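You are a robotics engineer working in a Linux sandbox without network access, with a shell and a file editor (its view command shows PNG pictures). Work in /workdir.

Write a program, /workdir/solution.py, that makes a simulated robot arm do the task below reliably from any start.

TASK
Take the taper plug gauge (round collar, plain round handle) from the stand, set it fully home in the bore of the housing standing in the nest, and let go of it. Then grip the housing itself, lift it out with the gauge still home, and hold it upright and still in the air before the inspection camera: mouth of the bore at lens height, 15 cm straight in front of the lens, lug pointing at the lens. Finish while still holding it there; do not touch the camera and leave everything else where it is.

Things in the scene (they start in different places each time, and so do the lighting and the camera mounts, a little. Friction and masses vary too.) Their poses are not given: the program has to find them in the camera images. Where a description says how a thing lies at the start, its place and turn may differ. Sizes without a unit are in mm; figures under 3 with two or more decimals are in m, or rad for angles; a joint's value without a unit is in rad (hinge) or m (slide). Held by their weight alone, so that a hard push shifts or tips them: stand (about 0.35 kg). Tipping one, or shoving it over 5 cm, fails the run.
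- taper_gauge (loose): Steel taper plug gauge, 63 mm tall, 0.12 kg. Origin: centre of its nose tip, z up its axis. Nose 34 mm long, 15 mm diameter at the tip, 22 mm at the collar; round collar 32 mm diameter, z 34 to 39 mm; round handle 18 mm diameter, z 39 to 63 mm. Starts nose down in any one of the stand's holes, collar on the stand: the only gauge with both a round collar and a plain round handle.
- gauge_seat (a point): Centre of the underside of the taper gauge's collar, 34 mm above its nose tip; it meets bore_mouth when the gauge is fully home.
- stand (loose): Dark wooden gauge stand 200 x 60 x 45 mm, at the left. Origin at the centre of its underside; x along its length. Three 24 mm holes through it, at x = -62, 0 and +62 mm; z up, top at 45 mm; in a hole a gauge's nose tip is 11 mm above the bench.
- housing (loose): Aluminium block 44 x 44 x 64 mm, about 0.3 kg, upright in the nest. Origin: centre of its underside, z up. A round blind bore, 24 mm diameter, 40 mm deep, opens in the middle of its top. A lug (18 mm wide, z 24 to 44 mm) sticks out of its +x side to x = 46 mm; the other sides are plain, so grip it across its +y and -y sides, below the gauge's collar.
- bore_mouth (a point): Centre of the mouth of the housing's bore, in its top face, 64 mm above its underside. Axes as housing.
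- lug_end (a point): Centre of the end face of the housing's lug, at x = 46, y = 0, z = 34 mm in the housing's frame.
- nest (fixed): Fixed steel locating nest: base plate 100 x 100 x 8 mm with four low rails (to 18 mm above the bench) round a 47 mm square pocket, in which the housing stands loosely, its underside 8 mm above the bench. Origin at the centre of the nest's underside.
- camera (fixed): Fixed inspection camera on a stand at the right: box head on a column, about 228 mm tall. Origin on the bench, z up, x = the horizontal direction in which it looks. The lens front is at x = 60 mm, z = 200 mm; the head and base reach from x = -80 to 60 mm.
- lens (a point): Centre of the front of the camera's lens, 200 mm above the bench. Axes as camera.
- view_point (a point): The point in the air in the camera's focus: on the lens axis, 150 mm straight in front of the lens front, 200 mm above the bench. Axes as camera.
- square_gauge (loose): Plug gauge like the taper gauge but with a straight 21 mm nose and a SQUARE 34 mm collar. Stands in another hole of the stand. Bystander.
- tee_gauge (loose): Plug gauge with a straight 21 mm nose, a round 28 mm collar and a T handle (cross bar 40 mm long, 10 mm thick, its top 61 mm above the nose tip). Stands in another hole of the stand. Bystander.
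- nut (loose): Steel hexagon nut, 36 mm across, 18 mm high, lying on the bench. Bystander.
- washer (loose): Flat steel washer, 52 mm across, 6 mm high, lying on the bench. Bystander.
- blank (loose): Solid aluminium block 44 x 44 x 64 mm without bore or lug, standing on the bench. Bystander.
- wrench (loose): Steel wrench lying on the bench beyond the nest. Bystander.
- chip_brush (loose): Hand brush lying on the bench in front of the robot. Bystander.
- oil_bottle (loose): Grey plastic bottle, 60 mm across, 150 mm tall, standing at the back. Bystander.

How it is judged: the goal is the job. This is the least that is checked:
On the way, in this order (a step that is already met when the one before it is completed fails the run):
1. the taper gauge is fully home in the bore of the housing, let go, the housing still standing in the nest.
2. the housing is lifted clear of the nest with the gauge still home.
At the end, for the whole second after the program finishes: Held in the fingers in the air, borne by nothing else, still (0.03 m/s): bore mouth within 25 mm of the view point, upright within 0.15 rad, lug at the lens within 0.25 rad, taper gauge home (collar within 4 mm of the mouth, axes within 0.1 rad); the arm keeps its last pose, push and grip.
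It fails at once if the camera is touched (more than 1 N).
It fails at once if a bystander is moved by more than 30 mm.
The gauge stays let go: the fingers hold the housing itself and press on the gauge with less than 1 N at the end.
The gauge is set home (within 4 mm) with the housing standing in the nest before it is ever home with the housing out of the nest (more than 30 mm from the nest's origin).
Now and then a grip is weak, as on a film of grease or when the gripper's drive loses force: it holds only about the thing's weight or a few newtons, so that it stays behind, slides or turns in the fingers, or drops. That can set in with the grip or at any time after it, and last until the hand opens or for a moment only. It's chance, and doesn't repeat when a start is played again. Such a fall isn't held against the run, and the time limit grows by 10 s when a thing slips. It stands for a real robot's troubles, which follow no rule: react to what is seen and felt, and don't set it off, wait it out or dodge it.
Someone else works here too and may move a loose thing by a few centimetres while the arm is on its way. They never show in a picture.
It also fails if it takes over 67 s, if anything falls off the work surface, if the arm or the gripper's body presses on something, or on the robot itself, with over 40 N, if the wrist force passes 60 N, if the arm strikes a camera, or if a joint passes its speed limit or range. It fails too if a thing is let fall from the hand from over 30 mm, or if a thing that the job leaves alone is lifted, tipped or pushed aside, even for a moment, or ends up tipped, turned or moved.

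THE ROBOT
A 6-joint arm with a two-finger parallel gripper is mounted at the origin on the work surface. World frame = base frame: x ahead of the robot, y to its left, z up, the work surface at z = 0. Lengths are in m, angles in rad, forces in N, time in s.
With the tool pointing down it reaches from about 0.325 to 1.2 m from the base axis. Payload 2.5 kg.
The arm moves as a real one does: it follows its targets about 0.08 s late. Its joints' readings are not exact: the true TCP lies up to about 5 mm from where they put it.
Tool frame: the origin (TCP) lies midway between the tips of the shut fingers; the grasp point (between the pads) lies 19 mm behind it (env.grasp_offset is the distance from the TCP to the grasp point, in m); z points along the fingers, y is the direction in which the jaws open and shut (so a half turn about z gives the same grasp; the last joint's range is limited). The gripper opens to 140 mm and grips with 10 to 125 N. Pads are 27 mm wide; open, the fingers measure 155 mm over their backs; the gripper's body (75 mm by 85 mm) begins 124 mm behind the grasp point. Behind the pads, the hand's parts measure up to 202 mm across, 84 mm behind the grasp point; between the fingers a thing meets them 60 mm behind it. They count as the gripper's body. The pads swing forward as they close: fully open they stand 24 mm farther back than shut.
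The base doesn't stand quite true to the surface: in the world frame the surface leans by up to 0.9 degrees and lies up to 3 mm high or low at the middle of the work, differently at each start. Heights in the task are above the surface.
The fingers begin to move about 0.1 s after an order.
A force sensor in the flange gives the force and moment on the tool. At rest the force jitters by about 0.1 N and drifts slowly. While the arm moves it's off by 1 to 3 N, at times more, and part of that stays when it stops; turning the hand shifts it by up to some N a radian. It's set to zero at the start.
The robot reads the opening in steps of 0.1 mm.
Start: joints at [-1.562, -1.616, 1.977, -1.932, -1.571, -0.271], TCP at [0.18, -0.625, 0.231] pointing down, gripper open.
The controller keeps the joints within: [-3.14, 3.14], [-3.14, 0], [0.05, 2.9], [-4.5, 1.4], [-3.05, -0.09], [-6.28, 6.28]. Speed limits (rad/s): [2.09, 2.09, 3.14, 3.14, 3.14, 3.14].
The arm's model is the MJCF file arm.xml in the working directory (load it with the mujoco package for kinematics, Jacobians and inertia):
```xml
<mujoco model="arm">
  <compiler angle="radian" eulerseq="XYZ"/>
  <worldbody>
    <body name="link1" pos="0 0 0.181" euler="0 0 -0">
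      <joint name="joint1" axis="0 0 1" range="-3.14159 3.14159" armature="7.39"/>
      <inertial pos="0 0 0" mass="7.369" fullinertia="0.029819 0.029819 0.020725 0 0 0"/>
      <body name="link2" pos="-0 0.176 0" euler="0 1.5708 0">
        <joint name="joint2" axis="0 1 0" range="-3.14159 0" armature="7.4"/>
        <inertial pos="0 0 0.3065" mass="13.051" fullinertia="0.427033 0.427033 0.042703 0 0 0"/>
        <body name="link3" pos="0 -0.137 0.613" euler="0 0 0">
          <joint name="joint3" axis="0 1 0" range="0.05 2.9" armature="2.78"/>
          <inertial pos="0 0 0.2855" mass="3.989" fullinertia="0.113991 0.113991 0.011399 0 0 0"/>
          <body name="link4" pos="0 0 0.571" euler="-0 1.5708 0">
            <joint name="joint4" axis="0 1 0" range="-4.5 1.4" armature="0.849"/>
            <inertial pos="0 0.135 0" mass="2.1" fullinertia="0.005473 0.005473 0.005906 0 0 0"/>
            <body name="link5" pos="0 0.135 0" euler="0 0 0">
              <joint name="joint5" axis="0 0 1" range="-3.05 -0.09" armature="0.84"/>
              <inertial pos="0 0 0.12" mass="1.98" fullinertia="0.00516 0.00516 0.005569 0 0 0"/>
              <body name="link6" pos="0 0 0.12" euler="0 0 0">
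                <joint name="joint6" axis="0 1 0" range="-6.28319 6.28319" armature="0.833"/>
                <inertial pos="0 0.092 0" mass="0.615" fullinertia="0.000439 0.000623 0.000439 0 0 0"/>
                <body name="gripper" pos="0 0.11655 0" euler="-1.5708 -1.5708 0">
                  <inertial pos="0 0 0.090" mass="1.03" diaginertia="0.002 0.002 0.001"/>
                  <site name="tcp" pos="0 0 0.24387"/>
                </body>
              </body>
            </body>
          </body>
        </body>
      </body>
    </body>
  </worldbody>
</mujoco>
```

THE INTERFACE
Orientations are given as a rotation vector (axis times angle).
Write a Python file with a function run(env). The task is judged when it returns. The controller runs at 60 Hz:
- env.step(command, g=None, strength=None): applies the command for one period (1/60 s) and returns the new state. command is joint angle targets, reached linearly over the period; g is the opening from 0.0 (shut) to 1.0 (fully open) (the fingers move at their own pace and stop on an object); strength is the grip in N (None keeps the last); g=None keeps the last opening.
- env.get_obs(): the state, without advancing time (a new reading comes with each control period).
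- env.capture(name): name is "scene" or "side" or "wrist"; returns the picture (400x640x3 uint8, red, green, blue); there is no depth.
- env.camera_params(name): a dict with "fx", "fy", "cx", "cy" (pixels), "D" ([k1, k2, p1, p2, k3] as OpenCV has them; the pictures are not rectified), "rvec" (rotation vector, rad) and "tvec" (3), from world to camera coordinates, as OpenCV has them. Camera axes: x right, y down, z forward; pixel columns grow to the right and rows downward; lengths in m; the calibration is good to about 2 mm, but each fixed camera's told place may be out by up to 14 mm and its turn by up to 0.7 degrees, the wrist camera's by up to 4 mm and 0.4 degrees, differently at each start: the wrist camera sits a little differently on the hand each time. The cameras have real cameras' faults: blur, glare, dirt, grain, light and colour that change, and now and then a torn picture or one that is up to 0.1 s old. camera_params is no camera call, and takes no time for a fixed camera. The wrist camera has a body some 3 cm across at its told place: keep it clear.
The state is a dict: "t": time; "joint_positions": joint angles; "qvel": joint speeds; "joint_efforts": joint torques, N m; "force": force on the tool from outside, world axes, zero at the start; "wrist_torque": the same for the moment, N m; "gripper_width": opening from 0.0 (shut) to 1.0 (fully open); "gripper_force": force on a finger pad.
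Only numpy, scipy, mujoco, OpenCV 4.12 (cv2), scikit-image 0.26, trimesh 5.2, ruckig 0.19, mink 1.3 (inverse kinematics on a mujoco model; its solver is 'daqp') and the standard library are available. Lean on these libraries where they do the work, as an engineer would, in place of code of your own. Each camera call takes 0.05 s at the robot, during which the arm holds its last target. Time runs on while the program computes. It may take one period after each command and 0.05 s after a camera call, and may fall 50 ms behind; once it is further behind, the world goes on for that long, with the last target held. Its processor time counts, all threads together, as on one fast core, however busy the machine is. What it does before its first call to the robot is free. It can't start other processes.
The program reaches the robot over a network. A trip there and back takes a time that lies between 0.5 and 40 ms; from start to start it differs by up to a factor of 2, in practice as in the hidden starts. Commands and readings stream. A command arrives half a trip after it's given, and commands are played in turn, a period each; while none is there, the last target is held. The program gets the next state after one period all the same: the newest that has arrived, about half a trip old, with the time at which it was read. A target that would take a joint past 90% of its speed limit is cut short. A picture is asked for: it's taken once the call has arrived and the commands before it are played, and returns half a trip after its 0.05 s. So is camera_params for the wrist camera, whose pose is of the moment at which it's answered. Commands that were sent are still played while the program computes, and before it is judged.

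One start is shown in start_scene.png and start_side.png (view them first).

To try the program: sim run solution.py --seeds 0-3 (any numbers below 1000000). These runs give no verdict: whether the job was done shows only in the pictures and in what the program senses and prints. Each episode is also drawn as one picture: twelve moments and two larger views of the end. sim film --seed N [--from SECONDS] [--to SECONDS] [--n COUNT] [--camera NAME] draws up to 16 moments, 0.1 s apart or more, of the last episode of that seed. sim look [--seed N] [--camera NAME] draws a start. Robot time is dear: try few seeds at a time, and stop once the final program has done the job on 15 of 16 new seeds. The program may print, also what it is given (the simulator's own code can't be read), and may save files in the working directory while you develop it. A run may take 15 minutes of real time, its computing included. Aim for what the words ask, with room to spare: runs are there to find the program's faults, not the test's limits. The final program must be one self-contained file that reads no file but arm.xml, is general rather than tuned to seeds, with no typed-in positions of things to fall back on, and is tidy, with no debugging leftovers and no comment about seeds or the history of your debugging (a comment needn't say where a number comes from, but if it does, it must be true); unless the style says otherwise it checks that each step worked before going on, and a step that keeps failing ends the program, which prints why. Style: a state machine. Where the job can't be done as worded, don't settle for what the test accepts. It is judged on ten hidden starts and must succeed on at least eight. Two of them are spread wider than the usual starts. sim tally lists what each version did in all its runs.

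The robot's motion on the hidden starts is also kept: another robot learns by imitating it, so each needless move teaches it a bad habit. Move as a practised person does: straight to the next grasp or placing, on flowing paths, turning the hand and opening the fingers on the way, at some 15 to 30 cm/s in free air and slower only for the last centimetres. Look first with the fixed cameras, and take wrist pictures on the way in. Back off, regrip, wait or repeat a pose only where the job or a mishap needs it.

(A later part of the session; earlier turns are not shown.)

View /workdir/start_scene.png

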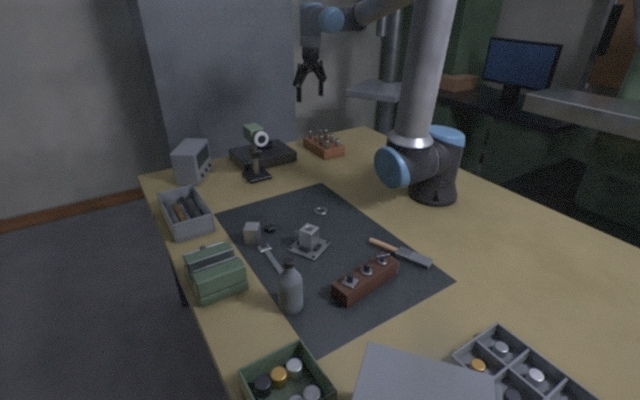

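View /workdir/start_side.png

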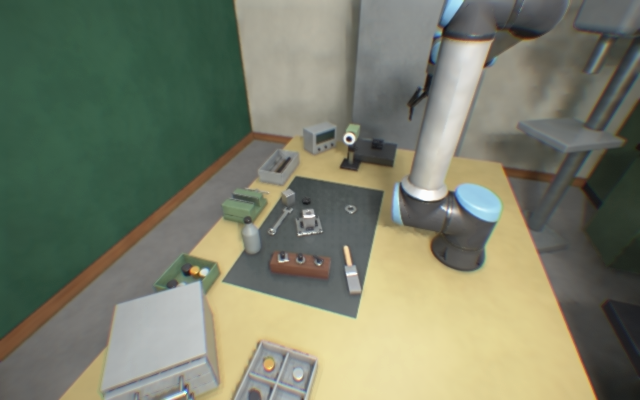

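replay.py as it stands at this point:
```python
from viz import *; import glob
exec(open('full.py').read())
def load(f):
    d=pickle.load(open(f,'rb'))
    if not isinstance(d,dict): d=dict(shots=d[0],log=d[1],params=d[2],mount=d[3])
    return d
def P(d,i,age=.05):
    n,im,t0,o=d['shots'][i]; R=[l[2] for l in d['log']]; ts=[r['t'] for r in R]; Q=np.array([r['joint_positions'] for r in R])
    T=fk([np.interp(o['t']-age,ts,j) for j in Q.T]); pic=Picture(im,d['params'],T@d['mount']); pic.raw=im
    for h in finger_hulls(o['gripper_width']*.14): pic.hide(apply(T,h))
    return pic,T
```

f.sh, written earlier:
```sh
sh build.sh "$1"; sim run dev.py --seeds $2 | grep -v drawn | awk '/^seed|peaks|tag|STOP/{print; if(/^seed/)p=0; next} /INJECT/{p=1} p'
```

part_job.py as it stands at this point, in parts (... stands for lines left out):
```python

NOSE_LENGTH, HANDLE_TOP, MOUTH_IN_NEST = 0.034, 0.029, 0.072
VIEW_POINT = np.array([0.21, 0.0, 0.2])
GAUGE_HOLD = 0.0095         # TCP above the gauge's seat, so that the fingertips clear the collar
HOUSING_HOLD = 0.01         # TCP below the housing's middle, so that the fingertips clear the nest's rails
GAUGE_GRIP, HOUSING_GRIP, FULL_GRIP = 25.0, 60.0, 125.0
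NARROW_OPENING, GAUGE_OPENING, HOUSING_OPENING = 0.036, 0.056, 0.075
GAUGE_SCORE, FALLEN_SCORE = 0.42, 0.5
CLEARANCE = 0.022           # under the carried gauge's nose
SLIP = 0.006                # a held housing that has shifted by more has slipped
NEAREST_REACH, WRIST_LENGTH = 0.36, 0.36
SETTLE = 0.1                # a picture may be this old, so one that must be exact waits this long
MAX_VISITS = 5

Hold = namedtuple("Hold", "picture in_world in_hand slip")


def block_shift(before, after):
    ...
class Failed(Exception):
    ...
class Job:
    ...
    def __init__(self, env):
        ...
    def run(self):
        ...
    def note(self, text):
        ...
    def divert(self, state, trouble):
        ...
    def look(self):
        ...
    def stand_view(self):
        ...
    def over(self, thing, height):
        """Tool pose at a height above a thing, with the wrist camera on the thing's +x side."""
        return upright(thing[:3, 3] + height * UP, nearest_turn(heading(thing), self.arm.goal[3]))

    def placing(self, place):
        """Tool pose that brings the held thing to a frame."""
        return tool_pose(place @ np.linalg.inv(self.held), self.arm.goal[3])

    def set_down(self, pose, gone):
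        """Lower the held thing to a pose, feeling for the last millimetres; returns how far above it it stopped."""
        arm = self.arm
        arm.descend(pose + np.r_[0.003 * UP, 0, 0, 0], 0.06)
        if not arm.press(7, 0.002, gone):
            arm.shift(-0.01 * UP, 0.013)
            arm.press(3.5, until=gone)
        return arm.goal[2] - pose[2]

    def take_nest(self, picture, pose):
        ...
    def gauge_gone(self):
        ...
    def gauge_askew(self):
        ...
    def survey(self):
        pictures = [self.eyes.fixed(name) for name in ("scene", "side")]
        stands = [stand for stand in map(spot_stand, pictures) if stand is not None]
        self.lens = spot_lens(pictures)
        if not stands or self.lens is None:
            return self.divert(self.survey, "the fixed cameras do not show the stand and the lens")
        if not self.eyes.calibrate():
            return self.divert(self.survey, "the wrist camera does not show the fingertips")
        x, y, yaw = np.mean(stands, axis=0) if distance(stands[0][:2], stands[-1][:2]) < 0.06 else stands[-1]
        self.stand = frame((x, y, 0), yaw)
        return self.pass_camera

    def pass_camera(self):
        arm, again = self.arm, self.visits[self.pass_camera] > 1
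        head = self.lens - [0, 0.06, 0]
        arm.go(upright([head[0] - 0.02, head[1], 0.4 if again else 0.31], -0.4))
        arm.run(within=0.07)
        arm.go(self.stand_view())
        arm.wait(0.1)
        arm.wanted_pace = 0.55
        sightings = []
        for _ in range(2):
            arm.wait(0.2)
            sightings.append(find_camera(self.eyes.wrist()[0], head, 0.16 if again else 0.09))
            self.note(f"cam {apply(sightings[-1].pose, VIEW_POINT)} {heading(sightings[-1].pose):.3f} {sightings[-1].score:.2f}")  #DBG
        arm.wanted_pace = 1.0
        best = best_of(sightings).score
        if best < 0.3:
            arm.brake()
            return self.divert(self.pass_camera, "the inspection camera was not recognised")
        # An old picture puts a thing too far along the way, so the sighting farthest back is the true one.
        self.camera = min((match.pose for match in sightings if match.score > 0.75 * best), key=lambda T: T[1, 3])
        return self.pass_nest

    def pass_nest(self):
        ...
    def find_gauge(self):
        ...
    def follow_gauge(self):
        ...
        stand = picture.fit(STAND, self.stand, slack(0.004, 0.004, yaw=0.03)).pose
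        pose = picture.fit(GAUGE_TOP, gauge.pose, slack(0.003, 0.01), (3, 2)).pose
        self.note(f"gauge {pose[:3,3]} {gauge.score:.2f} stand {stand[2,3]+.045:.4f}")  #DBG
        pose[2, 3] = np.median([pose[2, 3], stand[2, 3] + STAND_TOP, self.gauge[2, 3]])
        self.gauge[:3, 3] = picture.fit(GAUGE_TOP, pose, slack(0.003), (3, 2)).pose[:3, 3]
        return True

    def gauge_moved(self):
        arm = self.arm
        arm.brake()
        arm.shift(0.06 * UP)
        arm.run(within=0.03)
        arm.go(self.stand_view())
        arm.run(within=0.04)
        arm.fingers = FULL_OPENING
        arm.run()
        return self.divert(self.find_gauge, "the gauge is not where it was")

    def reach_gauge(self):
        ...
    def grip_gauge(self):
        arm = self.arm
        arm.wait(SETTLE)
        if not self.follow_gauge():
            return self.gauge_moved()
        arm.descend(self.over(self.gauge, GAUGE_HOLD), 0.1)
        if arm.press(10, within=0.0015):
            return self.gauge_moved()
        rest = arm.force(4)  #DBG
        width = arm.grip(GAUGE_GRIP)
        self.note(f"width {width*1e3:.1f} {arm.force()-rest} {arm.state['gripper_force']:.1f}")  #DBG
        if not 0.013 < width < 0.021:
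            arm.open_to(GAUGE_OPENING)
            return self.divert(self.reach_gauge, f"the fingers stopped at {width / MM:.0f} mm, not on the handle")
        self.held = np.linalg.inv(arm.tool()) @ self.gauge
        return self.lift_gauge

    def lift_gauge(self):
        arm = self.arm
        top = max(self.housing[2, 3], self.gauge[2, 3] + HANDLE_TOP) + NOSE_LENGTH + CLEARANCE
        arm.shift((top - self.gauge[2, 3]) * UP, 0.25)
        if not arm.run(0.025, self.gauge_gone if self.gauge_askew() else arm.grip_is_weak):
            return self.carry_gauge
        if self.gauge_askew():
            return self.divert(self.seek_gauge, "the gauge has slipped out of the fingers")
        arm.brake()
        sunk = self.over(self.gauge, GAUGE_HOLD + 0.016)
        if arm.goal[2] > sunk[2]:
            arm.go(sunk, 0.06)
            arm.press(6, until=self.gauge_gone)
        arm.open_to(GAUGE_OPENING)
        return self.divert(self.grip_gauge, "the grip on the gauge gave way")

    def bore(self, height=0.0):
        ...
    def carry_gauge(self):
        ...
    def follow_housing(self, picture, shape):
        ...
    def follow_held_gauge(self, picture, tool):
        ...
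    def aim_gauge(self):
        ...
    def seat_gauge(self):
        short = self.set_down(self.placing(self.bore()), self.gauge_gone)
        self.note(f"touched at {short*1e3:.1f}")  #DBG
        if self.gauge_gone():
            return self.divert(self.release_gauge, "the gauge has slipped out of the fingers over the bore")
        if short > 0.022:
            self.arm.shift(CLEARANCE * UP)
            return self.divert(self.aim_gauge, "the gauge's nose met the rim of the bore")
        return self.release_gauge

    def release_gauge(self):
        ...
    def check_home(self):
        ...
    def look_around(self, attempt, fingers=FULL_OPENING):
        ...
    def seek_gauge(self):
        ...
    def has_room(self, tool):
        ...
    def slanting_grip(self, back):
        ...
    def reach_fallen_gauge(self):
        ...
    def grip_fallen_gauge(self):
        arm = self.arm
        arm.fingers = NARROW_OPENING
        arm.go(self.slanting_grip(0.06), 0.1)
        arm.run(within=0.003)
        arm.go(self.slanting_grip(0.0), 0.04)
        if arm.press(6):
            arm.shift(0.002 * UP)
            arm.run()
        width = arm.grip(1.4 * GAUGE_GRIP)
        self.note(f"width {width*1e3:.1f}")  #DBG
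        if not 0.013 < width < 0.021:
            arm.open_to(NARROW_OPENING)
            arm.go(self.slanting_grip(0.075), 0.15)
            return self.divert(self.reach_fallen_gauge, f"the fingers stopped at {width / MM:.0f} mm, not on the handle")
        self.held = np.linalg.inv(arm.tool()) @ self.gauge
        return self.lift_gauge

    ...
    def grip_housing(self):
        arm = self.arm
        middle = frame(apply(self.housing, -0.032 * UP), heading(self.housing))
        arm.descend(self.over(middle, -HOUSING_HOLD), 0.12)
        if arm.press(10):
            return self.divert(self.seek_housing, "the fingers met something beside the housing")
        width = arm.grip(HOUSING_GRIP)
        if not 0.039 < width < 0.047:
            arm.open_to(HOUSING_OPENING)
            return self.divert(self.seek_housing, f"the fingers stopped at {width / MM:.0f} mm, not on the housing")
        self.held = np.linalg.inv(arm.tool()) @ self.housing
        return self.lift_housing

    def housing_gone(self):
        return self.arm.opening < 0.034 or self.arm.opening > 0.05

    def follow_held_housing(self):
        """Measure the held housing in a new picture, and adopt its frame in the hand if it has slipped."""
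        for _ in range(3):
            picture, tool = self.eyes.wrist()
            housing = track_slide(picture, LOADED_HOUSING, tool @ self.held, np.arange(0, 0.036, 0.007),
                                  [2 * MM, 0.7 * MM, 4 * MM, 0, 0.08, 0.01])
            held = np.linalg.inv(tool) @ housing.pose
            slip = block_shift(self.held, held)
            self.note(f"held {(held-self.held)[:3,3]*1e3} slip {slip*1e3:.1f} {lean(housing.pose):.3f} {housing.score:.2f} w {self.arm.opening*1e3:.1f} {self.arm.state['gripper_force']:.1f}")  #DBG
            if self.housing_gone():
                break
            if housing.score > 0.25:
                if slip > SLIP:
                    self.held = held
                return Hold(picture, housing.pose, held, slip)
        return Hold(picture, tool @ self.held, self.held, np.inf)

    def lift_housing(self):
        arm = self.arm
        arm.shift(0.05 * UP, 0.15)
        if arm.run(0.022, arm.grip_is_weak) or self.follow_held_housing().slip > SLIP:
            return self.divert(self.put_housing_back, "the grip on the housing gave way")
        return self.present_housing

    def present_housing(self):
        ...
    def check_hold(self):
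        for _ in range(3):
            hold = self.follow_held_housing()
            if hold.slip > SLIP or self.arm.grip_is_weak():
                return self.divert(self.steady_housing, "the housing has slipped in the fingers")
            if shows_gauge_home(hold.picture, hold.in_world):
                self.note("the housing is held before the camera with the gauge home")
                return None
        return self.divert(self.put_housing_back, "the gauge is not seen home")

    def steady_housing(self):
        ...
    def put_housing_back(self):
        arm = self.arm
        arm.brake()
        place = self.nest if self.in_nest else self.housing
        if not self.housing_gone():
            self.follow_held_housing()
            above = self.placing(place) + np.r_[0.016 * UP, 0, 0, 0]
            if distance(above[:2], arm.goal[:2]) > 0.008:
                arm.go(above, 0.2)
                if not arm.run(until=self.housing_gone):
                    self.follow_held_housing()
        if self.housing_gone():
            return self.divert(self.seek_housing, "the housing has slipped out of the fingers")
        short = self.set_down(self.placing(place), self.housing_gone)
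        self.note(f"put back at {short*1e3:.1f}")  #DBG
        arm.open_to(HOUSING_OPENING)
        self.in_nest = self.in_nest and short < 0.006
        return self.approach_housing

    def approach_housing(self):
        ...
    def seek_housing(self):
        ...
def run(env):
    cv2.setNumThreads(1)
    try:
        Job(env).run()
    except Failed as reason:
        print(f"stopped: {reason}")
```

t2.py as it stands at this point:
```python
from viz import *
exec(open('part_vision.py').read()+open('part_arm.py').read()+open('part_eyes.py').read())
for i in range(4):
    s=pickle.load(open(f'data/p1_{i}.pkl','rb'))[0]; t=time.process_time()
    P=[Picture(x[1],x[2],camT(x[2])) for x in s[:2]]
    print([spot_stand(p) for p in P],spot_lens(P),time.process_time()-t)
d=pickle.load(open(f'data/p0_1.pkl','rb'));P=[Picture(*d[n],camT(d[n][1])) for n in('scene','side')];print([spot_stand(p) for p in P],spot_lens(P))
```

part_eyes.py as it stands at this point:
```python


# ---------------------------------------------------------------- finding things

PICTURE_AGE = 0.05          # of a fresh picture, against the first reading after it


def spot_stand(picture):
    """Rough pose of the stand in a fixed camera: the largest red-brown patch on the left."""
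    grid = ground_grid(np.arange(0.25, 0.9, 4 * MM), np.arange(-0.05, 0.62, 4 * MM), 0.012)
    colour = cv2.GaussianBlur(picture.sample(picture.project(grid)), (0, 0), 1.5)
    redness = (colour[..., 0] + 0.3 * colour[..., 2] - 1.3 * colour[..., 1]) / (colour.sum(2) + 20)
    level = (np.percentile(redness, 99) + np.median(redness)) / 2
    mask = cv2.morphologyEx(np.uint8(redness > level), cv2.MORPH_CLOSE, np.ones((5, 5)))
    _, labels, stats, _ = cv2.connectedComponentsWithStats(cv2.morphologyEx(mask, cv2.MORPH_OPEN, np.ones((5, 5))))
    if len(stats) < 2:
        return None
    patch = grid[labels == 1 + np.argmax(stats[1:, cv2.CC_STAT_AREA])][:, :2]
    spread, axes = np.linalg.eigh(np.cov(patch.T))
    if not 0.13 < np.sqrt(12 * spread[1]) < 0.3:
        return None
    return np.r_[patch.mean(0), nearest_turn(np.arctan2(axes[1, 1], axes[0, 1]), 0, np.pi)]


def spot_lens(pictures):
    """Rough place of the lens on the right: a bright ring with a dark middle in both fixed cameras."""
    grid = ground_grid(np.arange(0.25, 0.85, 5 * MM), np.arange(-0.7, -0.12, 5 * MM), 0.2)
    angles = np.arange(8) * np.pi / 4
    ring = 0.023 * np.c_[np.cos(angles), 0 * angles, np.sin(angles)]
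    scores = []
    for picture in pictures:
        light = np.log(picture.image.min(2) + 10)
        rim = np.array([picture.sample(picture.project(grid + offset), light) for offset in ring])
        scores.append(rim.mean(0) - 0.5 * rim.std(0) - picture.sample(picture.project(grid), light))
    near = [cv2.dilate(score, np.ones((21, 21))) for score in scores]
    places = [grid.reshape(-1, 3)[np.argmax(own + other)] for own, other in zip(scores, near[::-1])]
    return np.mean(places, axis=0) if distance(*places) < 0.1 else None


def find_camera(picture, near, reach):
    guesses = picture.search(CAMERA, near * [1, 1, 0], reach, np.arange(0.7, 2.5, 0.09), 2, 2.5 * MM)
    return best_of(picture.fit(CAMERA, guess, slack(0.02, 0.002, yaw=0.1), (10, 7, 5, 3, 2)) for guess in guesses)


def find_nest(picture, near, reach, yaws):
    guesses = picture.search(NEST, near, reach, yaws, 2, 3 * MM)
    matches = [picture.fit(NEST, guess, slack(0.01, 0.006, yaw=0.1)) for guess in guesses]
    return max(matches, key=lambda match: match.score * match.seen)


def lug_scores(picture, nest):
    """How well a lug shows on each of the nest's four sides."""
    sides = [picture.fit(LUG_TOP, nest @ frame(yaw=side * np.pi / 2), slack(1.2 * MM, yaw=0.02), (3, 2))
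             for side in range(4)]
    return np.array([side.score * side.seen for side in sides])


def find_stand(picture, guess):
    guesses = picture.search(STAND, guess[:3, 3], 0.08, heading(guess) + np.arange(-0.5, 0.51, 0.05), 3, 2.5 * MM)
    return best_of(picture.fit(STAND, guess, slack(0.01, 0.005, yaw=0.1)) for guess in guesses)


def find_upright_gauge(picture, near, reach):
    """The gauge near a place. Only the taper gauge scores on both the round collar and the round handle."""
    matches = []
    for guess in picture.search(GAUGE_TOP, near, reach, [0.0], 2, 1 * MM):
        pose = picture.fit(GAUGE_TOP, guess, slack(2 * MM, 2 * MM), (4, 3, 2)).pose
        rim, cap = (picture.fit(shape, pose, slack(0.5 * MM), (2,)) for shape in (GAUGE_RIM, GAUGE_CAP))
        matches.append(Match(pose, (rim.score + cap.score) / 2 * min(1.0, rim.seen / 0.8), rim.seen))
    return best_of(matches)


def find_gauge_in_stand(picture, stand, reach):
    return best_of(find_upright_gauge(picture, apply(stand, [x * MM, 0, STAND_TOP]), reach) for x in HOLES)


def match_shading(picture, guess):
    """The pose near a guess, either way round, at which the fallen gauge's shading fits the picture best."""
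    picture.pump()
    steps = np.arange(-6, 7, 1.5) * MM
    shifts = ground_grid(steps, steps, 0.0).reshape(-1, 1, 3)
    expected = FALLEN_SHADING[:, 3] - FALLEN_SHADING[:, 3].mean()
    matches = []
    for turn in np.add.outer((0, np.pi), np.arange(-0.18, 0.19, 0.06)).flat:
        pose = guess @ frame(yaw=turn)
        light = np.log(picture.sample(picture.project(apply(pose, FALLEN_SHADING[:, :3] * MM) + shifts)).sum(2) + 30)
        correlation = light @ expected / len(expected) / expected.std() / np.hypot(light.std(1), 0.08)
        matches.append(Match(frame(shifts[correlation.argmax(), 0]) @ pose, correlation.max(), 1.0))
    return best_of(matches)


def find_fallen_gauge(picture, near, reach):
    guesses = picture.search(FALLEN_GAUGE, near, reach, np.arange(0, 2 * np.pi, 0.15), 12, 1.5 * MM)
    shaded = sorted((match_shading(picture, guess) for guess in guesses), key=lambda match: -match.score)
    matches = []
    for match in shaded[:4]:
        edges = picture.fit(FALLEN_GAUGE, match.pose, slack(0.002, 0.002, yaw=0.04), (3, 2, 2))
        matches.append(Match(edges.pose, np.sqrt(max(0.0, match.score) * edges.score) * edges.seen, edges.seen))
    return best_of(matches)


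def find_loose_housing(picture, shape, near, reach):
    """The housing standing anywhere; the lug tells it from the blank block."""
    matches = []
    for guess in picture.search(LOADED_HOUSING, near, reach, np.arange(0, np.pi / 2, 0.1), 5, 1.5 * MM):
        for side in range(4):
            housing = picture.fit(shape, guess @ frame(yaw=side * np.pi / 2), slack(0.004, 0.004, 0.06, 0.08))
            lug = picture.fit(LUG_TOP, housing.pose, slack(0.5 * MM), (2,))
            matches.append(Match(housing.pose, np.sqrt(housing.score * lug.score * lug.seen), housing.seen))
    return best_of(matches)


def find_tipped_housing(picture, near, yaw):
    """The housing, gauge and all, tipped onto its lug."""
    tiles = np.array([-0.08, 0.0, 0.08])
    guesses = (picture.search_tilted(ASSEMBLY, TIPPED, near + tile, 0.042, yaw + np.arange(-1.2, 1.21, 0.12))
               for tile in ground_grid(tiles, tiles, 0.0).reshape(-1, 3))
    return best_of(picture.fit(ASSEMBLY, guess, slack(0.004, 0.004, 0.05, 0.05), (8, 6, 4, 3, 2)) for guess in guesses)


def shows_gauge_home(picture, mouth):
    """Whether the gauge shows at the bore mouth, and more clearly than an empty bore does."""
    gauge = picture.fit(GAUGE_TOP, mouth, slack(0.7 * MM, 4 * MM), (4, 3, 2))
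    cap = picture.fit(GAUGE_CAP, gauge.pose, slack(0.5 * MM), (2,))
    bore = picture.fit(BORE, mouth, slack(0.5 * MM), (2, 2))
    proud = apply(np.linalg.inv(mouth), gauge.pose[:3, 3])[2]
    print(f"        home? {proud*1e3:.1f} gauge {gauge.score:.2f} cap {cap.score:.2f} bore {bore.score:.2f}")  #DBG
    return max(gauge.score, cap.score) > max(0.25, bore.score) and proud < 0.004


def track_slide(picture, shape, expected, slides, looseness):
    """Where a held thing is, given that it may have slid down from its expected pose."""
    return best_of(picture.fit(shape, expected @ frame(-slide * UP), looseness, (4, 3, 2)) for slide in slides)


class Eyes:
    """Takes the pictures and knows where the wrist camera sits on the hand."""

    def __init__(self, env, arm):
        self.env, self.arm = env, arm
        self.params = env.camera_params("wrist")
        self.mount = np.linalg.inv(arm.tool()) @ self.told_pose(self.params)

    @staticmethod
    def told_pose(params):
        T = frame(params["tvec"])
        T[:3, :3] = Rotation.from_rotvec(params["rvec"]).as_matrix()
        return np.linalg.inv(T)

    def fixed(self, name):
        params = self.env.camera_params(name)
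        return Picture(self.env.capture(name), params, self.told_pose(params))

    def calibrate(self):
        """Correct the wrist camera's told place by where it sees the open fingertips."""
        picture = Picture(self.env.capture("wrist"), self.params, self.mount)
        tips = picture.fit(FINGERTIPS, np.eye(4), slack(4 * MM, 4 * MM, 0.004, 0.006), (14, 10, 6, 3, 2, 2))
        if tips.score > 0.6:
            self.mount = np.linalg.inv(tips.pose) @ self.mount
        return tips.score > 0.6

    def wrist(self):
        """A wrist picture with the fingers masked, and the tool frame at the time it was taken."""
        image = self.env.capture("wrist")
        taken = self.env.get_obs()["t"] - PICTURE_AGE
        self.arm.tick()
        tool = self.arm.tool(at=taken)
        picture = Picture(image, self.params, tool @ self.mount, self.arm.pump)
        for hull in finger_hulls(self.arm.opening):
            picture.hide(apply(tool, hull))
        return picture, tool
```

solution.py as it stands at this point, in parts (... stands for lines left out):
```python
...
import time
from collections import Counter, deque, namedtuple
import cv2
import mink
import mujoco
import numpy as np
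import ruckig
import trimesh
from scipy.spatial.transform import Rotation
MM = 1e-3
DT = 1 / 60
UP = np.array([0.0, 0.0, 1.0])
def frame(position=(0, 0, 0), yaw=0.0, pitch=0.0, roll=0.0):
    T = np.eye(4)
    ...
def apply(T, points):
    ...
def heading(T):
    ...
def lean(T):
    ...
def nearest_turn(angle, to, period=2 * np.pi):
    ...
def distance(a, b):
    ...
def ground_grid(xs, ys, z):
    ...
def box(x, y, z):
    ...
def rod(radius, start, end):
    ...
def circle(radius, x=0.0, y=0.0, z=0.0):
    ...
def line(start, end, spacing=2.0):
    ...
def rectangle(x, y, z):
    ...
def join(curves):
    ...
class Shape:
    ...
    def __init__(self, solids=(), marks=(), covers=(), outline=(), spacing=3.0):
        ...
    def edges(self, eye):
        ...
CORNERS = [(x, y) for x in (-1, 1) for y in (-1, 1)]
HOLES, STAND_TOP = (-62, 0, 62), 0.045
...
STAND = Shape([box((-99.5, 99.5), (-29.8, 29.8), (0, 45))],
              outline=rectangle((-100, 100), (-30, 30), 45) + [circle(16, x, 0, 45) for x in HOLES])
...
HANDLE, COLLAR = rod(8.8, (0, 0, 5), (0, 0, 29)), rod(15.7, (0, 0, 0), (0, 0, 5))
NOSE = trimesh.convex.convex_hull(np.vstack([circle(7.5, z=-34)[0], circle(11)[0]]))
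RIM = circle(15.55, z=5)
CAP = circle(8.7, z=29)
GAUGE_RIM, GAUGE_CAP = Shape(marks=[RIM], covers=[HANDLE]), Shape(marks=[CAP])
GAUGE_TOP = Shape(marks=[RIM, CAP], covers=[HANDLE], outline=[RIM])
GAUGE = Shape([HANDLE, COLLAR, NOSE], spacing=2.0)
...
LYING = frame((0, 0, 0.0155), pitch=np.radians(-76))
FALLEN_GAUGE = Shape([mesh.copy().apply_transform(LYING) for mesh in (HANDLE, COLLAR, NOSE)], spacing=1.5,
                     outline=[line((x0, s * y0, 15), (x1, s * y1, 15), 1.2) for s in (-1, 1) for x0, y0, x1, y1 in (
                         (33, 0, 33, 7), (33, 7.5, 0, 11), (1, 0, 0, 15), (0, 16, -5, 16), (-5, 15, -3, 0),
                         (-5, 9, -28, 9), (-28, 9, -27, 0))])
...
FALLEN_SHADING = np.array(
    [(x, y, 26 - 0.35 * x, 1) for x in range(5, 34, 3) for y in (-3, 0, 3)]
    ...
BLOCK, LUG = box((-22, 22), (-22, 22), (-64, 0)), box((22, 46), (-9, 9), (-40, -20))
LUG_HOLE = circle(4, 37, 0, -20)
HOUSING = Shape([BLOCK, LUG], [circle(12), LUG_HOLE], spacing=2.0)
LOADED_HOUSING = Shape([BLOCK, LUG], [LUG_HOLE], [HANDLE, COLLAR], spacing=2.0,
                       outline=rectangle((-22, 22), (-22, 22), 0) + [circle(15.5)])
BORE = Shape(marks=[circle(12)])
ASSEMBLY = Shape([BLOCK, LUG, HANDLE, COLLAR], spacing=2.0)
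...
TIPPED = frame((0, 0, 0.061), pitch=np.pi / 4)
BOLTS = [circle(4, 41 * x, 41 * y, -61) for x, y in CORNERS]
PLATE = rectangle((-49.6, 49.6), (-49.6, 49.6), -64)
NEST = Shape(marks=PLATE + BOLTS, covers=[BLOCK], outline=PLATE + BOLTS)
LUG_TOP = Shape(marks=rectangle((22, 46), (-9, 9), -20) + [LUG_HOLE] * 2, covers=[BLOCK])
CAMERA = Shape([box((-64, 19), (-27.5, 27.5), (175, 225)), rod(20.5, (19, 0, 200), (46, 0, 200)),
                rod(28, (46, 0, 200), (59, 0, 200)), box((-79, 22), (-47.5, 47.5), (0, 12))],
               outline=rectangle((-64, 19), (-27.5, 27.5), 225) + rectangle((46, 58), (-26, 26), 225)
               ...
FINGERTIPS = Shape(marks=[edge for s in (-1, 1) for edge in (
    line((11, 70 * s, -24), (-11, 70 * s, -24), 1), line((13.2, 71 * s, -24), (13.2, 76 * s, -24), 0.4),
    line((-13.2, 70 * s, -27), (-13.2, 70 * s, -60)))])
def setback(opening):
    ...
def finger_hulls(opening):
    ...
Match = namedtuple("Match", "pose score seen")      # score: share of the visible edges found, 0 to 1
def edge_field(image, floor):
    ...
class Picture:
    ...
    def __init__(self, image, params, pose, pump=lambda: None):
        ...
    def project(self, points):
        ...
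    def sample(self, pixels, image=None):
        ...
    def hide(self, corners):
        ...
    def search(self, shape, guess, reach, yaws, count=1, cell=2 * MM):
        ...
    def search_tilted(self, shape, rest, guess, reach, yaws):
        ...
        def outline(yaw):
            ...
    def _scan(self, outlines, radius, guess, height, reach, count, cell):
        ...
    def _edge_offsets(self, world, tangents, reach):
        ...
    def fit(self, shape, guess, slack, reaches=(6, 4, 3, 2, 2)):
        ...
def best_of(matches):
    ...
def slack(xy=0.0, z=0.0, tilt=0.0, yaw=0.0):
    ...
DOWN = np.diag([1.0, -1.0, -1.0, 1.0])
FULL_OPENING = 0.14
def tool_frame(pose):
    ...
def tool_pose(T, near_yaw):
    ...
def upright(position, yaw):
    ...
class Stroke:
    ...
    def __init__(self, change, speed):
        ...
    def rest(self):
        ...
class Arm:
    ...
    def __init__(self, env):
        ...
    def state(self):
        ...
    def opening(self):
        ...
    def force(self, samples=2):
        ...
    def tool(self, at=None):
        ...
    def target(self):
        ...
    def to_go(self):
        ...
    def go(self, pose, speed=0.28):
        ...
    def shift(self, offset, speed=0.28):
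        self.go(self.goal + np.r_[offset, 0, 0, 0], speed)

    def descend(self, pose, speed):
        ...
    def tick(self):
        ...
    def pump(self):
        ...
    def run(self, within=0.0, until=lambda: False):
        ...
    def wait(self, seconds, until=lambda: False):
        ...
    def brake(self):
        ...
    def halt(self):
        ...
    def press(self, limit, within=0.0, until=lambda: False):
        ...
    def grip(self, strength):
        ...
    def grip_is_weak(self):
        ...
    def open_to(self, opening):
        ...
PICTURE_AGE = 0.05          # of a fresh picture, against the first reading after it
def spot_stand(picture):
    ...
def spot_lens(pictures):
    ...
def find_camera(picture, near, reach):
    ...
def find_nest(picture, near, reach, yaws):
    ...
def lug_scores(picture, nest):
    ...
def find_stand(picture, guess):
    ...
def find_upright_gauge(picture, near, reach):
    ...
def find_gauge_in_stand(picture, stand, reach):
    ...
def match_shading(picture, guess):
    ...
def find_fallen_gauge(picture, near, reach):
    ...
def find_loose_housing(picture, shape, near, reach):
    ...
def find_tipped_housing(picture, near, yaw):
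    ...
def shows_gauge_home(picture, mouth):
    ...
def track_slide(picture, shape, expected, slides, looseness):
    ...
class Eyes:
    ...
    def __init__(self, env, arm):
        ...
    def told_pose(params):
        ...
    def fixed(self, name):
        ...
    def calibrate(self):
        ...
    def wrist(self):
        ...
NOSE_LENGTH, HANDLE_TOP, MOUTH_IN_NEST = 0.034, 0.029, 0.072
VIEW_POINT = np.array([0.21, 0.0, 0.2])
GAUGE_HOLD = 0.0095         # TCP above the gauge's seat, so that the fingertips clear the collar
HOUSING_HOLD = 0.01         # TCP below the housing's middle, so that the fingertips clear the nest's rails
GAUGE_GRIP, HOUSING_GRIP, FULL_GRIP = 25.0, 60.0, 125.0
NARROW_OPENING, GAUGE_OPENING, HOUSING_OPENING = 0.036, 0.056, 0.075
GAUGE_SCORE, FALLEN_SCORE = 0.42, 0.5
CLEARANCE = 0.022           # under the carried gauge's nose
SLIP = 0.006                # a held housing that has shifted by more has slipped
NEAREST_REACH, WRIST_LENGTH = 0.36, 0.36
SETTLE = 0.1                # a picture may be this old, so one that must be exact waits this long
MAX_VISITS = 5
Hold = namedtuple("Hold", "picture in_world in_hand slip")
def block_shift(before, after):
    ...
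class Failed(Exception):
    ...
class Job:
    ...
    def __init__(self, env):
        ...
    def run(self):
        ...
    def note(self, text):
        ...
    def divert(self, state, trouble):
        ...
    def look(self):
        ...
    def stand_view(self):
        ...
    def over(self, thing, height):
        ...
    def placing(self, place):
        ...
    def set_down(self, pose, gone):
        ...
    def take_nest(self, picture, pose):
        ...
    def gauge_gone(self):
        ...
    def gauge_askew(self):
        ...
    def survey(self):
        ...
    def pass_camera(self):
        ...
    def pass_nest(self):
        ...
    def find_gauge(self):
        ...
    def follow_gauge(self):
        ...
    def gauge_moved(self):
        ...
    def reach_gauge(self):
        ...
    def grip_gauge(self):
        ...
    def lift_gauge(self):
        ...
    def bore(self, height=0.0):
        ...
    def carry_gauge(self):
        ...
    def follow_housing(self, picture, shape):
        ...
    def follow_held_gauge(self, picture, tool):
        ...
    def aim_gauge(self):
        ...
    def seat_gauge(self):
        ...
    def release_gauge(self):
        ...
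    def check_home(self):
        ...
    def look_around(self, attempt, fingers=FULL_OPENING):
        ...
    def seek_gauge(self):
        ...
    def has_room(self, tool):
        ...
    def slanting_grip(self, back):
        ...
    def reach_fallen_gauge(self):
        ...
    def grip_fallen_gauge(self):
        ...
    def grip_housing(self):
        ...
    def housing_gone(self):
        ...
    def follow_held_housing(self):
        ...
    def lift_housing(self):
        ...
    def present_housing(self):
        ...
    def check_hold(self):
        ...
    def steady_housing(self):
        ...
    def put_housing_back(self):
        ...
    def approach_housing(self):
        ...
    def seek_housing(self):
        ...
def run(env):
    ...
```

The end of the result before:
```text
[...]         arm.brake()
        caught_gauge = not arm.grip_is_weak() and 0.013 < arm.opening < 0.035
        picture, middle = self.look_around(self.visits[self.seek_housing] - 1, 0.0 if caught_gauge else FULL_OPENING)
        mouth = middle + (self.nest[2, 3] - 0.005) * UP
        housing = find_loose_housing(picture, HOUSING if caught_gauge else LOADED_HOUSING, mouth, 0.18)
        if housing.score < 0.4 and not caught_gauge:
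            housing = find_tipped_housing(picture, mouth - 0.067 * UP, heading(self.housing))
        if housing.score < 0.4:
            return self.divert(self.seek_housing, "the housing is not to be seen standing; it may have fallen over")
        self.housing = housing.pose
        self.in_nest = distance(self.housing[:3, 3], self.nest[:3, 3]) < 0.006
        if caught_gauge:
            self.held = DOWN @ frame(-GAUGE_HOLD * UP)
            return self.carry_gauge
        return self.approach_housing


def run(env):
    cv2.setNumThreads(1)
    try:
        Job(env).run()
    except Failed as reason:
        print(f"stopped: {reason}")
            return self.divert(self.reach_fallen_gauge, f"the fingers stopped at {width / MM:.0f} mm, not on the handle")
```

```bash
cd /workdir; python - <<'E'
def rep(s,a,b):
    assert s.count(a)==1,(a,s.count(a)); return s.replace(a,b)
s=open('part_job.py').read()
s=rep(s,"def set_down(self, pose, gone):","def set_down(self, pose, speed, gone):")
s=rep(s,"0, 0, 0], 0.06)\n        if not arm.press(7","0, 0, 0], speed)\n        if not arm.press(7")
s=rep(s,"self.bore()), self.gauge_gone)","self.bore()), 0.06, self.gauge_gone)")
s=rep(s,"self.placing(place), self.housing_gone)","self.placing(place), 0.025, self.housing_gone)")
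s=rep(s,'''            self.follow_held_housing()
            above''','''            self.held = self.follow_held_housing().in_hand
            above''')
s=rep(s,'''                    self.follow_held_housing()
''','''                    self.held = self.follow_held_housing().in_hand
''')
s=rep(s,"return self.arm.opening < 0.034 or self.arm.opening > 0.05","return not 0.034 < self.arm.opening < 0.05")
s=rep(s,'''        self.lens = spot_lens(pictures)
        if not stands or self.lens is None:
''','''        self.lens, agreed = spot_lens(pictures)
        if not stands or not (agreed or self.visits[self.survey] > 2):
''')
s=rep(s,'''            return self.divert(self.reach_fallen_gauge, f"the fingers stopped at {width / MM:.0f} mm, not on the handle")''','''            return self.divert(self.reach_fallen_gauge, f"the fingers missed the handle ({width / MM:.0f} mm)")''')
s=rep(s,'''f"the fingers stopped at {width / MM:.0f} mm, not on the handle")''','''f"the fingers missed the handle ({width / MM:.0f} mm)")''')
s=rep(s,'''f"the fingers stopped at {width / MM:.0f} mm, not on the housing")''','''f"the fingers missed the housing ({width / MM:.0f} mm)")''')
s=rep(s,'''    try:
        Job(env).run()
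    except Failed as reason:
''','''    job = Job(env)
    try:
        job.run()
    except Failed as reason:
        job.arm.brake()
''')
s=rep(s,"NEAREST_REACH, WRIST_LENGTH = 0.36, 0.36\n","NEAREST_REACH = 0.36        # the wrist stays this far from the base axis\nWRIST_LENGTH = 0.36         # from the TCP back to the wrist\n")
s=rep(s,"GAUGE_SCORE, FALLEN_SCORE = 0.42, 0.5\n","GAUGE_SCORE, FALLEN_SCORE = 0.42, 0.5       # least match scores for the standing and the fallen gauge\n")
s=rep(s,'''    def gauge_moved(self):
''','''    def gauge_moved(self):
        """Rise to where the whole stand shows, and hand over to find_gauge."""
''')
s=rep(s,'''    def pass_camera(self):
''','''    def pass_camera(self):
        """Swing over the inspection camera towards the stand, measuring the camera in passing."""
''')
s=rep(s,'''    def lift_housing(self):
''','''    def lift_housing(self):
        """Lift straight out of the pocket, and see that the housing has come along before moving sideways."""
''')
s=rep(s,'''    def lift_gauge(self):
''','''    def lift_gauge(self):
        """Lift straight up; if the grip gives way over the hole, let the gauge back in and grip it again."""
''')
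open('part_job.py','w').write(s)
s=open('part_eyes.py').read()
s=rep(s,'''    """Rough place of the lens on the right: a bright ring with a dark middle in both fixed cameras."""''','''    """Rough place of the lens on the right, a bright ring with a dark middle, and whether both pictures agree."""''')
s=rep(s,'''    return np.mean(places, axis=0) if distance(*places) < 0.07 else None''' if '< 0.07 else' in s else '''    return np.mean(places, axis=0) if distance(*places) < 0.1 else None''','''    if distance(*places) < 0.1:
        return np.mean(places, axis=0), True
    return places[np.argmax([score.max() for score in scores])], False''')
open('part_eyes.py','w').write(s)
E
sh f.sh "('present_housing',35,.06,20)" 25; sh f.sh "('lift_housing',8,.047,14)" 29;  sh f.sh "('lift_gauge',14,.024,14)" 30; sh f.sh "('present_housing',30,.047,3)" 28;  sh f.sh "('seat_gauge',8,.024,8)" 31
```

```text
seed 25: ran (21.97 s, 0.21 s of it while the program computed)
  peaks (forces smoothed over 0.04 s; joint_speed as a share of its limit): {'wrist_N': 13.45, 'joint_speed': 0.24}
    tag 9908
       >>> INJECT ('present_housing', 35, 0.06, 20) [ 0.4847  0.0288  0.0952 -0.7132 -0.0002  0.    ]
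     14.4 s    the grip on the housing gave way
     14.4 s  steady_housing
     14.6 s  held [ 0.1156  0.0343 36.5498] slip 37.7 0.048 0.23 w 60.0 0.0
     14.6 s  put_housing_back
     14.6 s    the housing has slipped out of the fingers
     14.6 s  seek_housing
     15.7 s  sought [ 0.4853 -0.0175  0.0626] -0.81 0.03 0.63 False
     15.7 s  approach_housing
     16.9 s  check_home
     17.1 s  loose housing [ 0.4852 -0.0175  0.061 ] 0.024 0.59
            home? -0.8 gauge 0.67 cap 0.94 bore 0.15
     17.1 s  grip_housing
     18.5 s  lift_housing
     18.9 s  held [-0.2192  0.3364  2.3188] slip 2.4 0.025 0.62 w 42.6 60.0
     18.9 s  present_housing
     20.5 s  check_hold
     20.6 s  held [0.1865 0.0603 1.1444] slip 1.3 0.003 0.62 w 42.6 60.0
            home? 0.2 gauge 0.59 cap 0.73 bore 0.14
     20.6 s  the housing is held before the camera with the gauge home
1 run
seed 29: ran (19.25 s)
  peaks (forces smoothed over 0.04 s; joint_speed as a share of its limit): {'wrist_N': 14.78, 'joint_speed': 0.27}
    tag 0914
       >>> INJECT ('lift_housing', 8, 0.047, 14) [ 0.4809  0.0934  0.0294 -1.1023  0.      0.    ]
     13.3 s    the grip on the housing gave way
     13.3 s  put_housing_back
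     13.6 s  held [ 1.1205  0.3904 35.2438] slip 35.5 0.010 0.66 w 40.0 61.3
     13.9 s  put back at 0.5
     14.1 s  approach_housing
     14.7 s  check_home
     14.8 s  nest [0.4807 0.0923 0.0681] 0.88 0.89 [2.6709 0.5186 0.5288 0.4651] housing [-0.1573  0.4841  0.018 ] 0.65
            home? 0.6 gauge 0.49 cap 0.53 bore 0.10
     14.8 s  grip_housing
     15.8 s  lift_housing
     16.3 s  held [0.0968 0.1186 0.4144] slip 1.2 0.011 0.72 w 42.5 59.9
     16.3 s  present_housing
     17.8 s  check_hold
     17.9 s  held [0.1623 0.0332 0.1827] slip 0.9 0.010 0.63 w 42.5 59.8
            home? -0.3 gauge 0.46 cap 0.46 bore 0.04
     17.9 s  the housing is held before the camera with the gauge home
1 run
seed 30: ran (18.89 s)
  peaks (forces smoothed over 0.04 s; joint_speed as a share of its limit): {'wrist_N': 15.72, 'joint_speed': 0.27}
    tag 2260
       >>> INJECT ('lift_gauge', 14, 0.024, 14) [0.5577 0.3853 0.0623 0.0728 0.     0.    ]
      8.7 s    the grip on the gauge gave way
      8.7 s  grip_gauge
      8.8 s  gauge [0.5576 0.3847 0.0383] 0.79 stand 0.0383
     10.0 s  width 16.1 [-0.0405  0.1762  0.7781] 25.9
     10.0 s  lift_gauge
     10.5 s  carry_gauge
     12.0 s  aim_gauge
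     12.2 s  nest [0.5223 0.1074 0.0689] 0.88 0.83 [1.1216 0.4275 0.2518 0.3008] housing [-0.5377  0.5311  0.0376] 0.60
     12.2 s  held [-0.0342  0.054  -0.6738] 0.002 0.76 0.30
     12.2 s  seat_gauge
     14.0 s  touched at -5.6
     14.0 s  release_gauge
     14.3 s  check_home
     14.4 s  nest [0.5221 0.1077 0.0681] 0.82 0.84 [1.8535 0.455  0.3302 0.451 ] housing [-0.4876  0.6145 -0.151 ] 0.69
            home? -2.9 gauge 0.66 cap 0.83 bore 0.11
     14.4 s  grip_housing
     15.5 s  lift_housing
     16.0 s  held [-0.5645 -0.3056  1.2352] slip 1.7 0.014 0.79 w 42.5 60.6
     16.0 s  present_housing
     17.5 s  check_hold
     17.6 s  held [-0.6475 -0.3267  1.7142] slip 2.1 0.012 0.73 w 42.5 60.6
            home? -1.8 gauge 0.54 cap 0.58 bore 0.17
     17.6 s  the housing is held before the camera with the gauge home
1 run
seed 28: ran (19.02 s)
  peaks (forces smoothed over 0.04 s; joint_speed as a share of its limit): {'wrist_N': 16.82, 'joint_speed': 0.26}
    tag 1628
       >>> INJECT ('present_housing', 30, 0.047, 3) [ 0.5143 -0.1405  0.1056 -1.2574 -0.0002  0.0002]
     16.3 s    the grip on the housing gave way
     16.3 s  steady_housing
     16.6 s  held [ 0.131  -0.1158 16.7058] slip 16.8 0.006 0.44 w 39.1 126.5
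     16.8 s  held [-0.1684 -0.0276  0.541 ] slip 0.6 0.005 0.49 w 39.1 126.5
     16.8 s  present_housing
     17.6 s  check_hold
     17.7 s  held [-0.0765 -0.0012  0.323 ] slip 0.4 0.000 0.53 w 39.1 126.5
            home? -2.1 gauge 0.54 cap 0.58 bore 0.04
     17.7 s  the housing is held before the camera with the gauge home
1 run
seed 31: ran (15.67 s)
  peaks (forces smoothed over 0.04 s; joint_speed as a share of its limit): {'wrist_N': 11.07, 'joint_speed': 0.26}
    tag 8973
       >>> INJECT ('seat_gauge', 8, 0.024, 8) [ 0.4827  0.1371  0.1351 -1.0038 -0.0003  0.0001]
     10.1 s  touched at 40.9
     10.1 s    the gauge has slipped out of the fingers over the bore
     10.1 s  release_gauge
     10.5 s  check_home
     10.6 s  nest [0.4829 0.1373 0.0703] 0.89 1.00 [1.9183 0.8934 0.1486 0.4234] housing [-0.287  -0.1902  0.1097] 0.63
            home? -2.7 gauge 0.59 cap 0.83 bore 0.15
     10.6 s  grip_housing
     12.0 s  lift_housing
     12.5 s  held [ 0.4888 -0.5425  0.7259] slip 1.1 0.002 0.68 w 42.6 60.1
     12.5 s  present_housing
     14.2 s  check_hold
     14.3 s  held [ 0.3822 -0.5845  1.0424] slip 1.3 0.001 0.57 w 42.6 60.0
            home? -0.4 gauge 0.50 cap 0.47 bore 0.10
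     14.3 s  the housing is held before the camera with the gauge home
1 run
```

```bash
cd /workdir; python - <<'E'
def rep(s,a,b):
    assert s.count(a)==1,(a,s.count(a)); return s.replace(a,b)
s=open('part_job.py').read()
s=rep(s,"arm.shift(-0.01 * UP, 0.013)","arm.shift(-0.013 * UP, 0.013)")
s=rep(s,'''        if self.housing_gone():
            return self.divert(self.seek_housing, "the housing has slipped out of the fingers")
''','''        if self.housing_gone() and distance(arm.goal[:3], place[:3, 3]) < 0.03:
            arm.open_to(HOUSING_OPENING)
            return self.divert(self.approach_housing, "the housing has stayed behind")
        if self.housing_gone():
            return self.divert(self.seek_housing, "the housing has slipped out of the fingers")
''')
open('part_job.py','w').write(s)
from replay import *
d=load('data/r_1628.pkl'); print([round(x[2],1) for x in d['shots']])
for q,g,o in d['log'][300:760:12]: print(round(o['t'],2),fk(o['joint_positions'])[:3,3],round(o['gripper_width']*140,1),round(o['gripper_force'],1))
E
sh f.sh "('present_housing',31,.06,20)" 25;  sh f.sh "('present_housing',38,.06,20)" 26
```

```text
[0.0, 0.1, 0.2, 1.9, 2.3, 4.1, 5.2, 6.4, 7.2, 8.7, 11.9, 14.0, 15.5, 16.5, 16.7, 17.6]
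5.61 [0.5538 0.3146 0.1999] 140.0 0.0
5.81 [0.5603 0.3118 0.1906] 92.7 0.0
6.01 [0.5816 0.3004 0.1571] 56.0 0.0
6.21 [0.6021 0.289  0.1237] 56.0 0.0
6.49 [0.6075 0.286  0.101 ] 56.0 0.0
6.69 [0.6075 0.2865 0.0886] 56.0 0.0
6.89 [0.6069 0.287  0.0716] 56.0 0.0
7.09 [0.6067 0.287  0.0548] 56.0 0.0
7.38 [0.6069 0.287  0.0516] 56.0 0.0
7.58 [0.607  0.2874 0.0516] 33.7 0.0
7.78 [0.6073 0.2874 0.0519] 16.2 26.1
7.97 [0.6066 0.2873 0.0548] 17.3 8.5
8.18 [0.6073 0.2875 0.0701] 17.2 4.9
8.38 [0.6071 0.2875 0.0683] 16.7 9.7
8.57 [0.607  0.2874 0.0676] 39.1 0.0
8.86 [0.607  0.2874 0.0676] 56.0 0.0
9.06 [0.6072 0.2872 0.0646] 56.0 0.0
9.26 [0.6068 0.2871 0.0527] 56.0 0.0
9.46 [0.6072 0.2872 0.0519] 16.2 25.9
9.66 [0.6071 0.2872 0.0519] 16.2 25.9
9.86 [0.6064 0.2871 0.0631] 16.2 25.8
10.06 [0.6068 0.2872 0.1022] 16.2 25.8
10.26 [0.6068 0.2848 0.1347] 16.2 25.9
10.46 [0.6003 0.2579 0.1393] 16.2 25.8
10.66 [0.5883 0.206  0.1391] 16.2 25.8
10.86 [0.5758 0.1513 0.1392] 16.2 25.8
11.06 [0.5633 0.0968 0.1392] 16.2 25.8
11.26 [0.5507 0.0422 0.1392] 16.2 25.8
11.46 [ 0.5382 -0.0123  0.1392] 16.2 25.8
11.66 [ 0.5277 -0.0581  0.1393] 16.2 25.8
11.86 [ 0.5242 -0.0734  0.1393] 16.2 25.8
12.13 [ 0.5241 -0.0736  0.1392] 16.2 25.8
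12.33 [ 0.524  -0.0724  0.1327] 16.2 25.8
12.53 [ 0.5238 -0.0724  0.1206] 16.2 25.8
12.73 [ 0.5238 -0.0724  0.1086] 16.2 25.8
12.93 [ 0.5238 -0.0724  0.0965] 16.2 25.8
13.13 [ 0.5237 -0.0723  0.0854] 16.2 25.8
13.33 [ 0.5238 -0.0724  0.0815] 16.2 25.8
13.53 [ 0.5238 -0.0724  0.079 ] 16.2 25.8
seed 25: ran (22.01 s, 0.58 s of it while the program computed)
  peaks (forces smoothed over 0.04 s; joint_speed as a share of its limit): {'wrist_N': 11.45, 'joint_speed': 0.27}
    tag 9908
       >>> INJECT ('present_housing', 31, 0.06, 20) [ 0.4803  0.0438  0.0923 -0.6696 -0.0001  0.    ]
     13.8 s    the grip on the housing gave way
     13.8 s  steady_housing
     14.1 s  held [-0.5808 -0.3167 20.4817] slip 21.6 0.047 0.12 w 60.0 0.0
     14.1 s  put_housing_back
     14.1 s    the housing has slipped out of the fingers
     14.1 s  seek_housing
     15.2 s  sought [ 0.5321 -0.0788  0.0561] -1.16 0.82 0.62 False
     15.2 s  approach_housing
     16.9 s  check_home
     17.0 s  loose housing [ 0.5332 -0.0789  0.0571] 0.828 0.64
            home? -1.8 gauge 0.54 cap 0.81 bore 0.10
     17.0 s  grip_housing
     18.7 s  lift_housing
     19.1 s  held [-0.7556  0.2482  2.4794] slip 2.7 0.828 0.69 w 42.6 58.9
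     19.1 s  present_housing
     20.6 s  check_hold
     20.7 s  held [-1.5253  0.1287  3.2326] slip 4.5 0.015 0.65 w 42.6 59.0
            home? -0.1 gauge 0.52 cap 0.56 bore 0.06
     20.7 s  the housing is held before the camera with the gauge home
1 run
seed 26: ran (21.56 s, 0.15 s of it while the program computed)
  peaks (forces smoothed over 0.04 s; joint_speed as a share of its limit): {'wrist_N': 13.02, 'joint_speed': 0.31}
    tag 9040
       >>> INJECT ('present_housing', 38, 0.06, 20) [ 0.503   0.024   0.0943 -1.0325 -0.0001  0.0001]
     14.0 s    the grip on the housing gave way
     14.0 s  steady_housing
     14.2 s  held [ 1.5469 -0.7874 35.186 ] slip 35.6 0.018 0.22 w 60.0 0.0
     14.2 s  put_housing_back
     14.2 s    the housing has slipped out of the fingers
     14.2 s  seek_housing
     15.3 s  sought [ 0.5178 -0.0165  0.0581] -1.12 0.01 0.70 False
     15.3 s  approach_housing
     16.5 s  check_home
     16.6 s  loose housing [ 0.5179 -0.017   0.0579] 0.013 0.64
            home? -2.0 gauge 0.60 cap 0.70 bore 0.07
     16.6 s  grip_housing
     18.1 s  lift_housing
     18.5 s  held [0.5082 0.0189 0.0378] slip 1.0 0.011 0.68 w 42.6 60.4
     18.5 s  present_housing
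     20.1 s  check_hold
     20.2 s  held [ 0.4963 -0.0939 -0.0111] slip 1.1 0.007 0.59 w 42.6 60.3
            home? -0.2 gauge 0.44 cap 0.45 bore 0.02
     20.2 s  the housing is held before the camera with the gauge home
1 run
```

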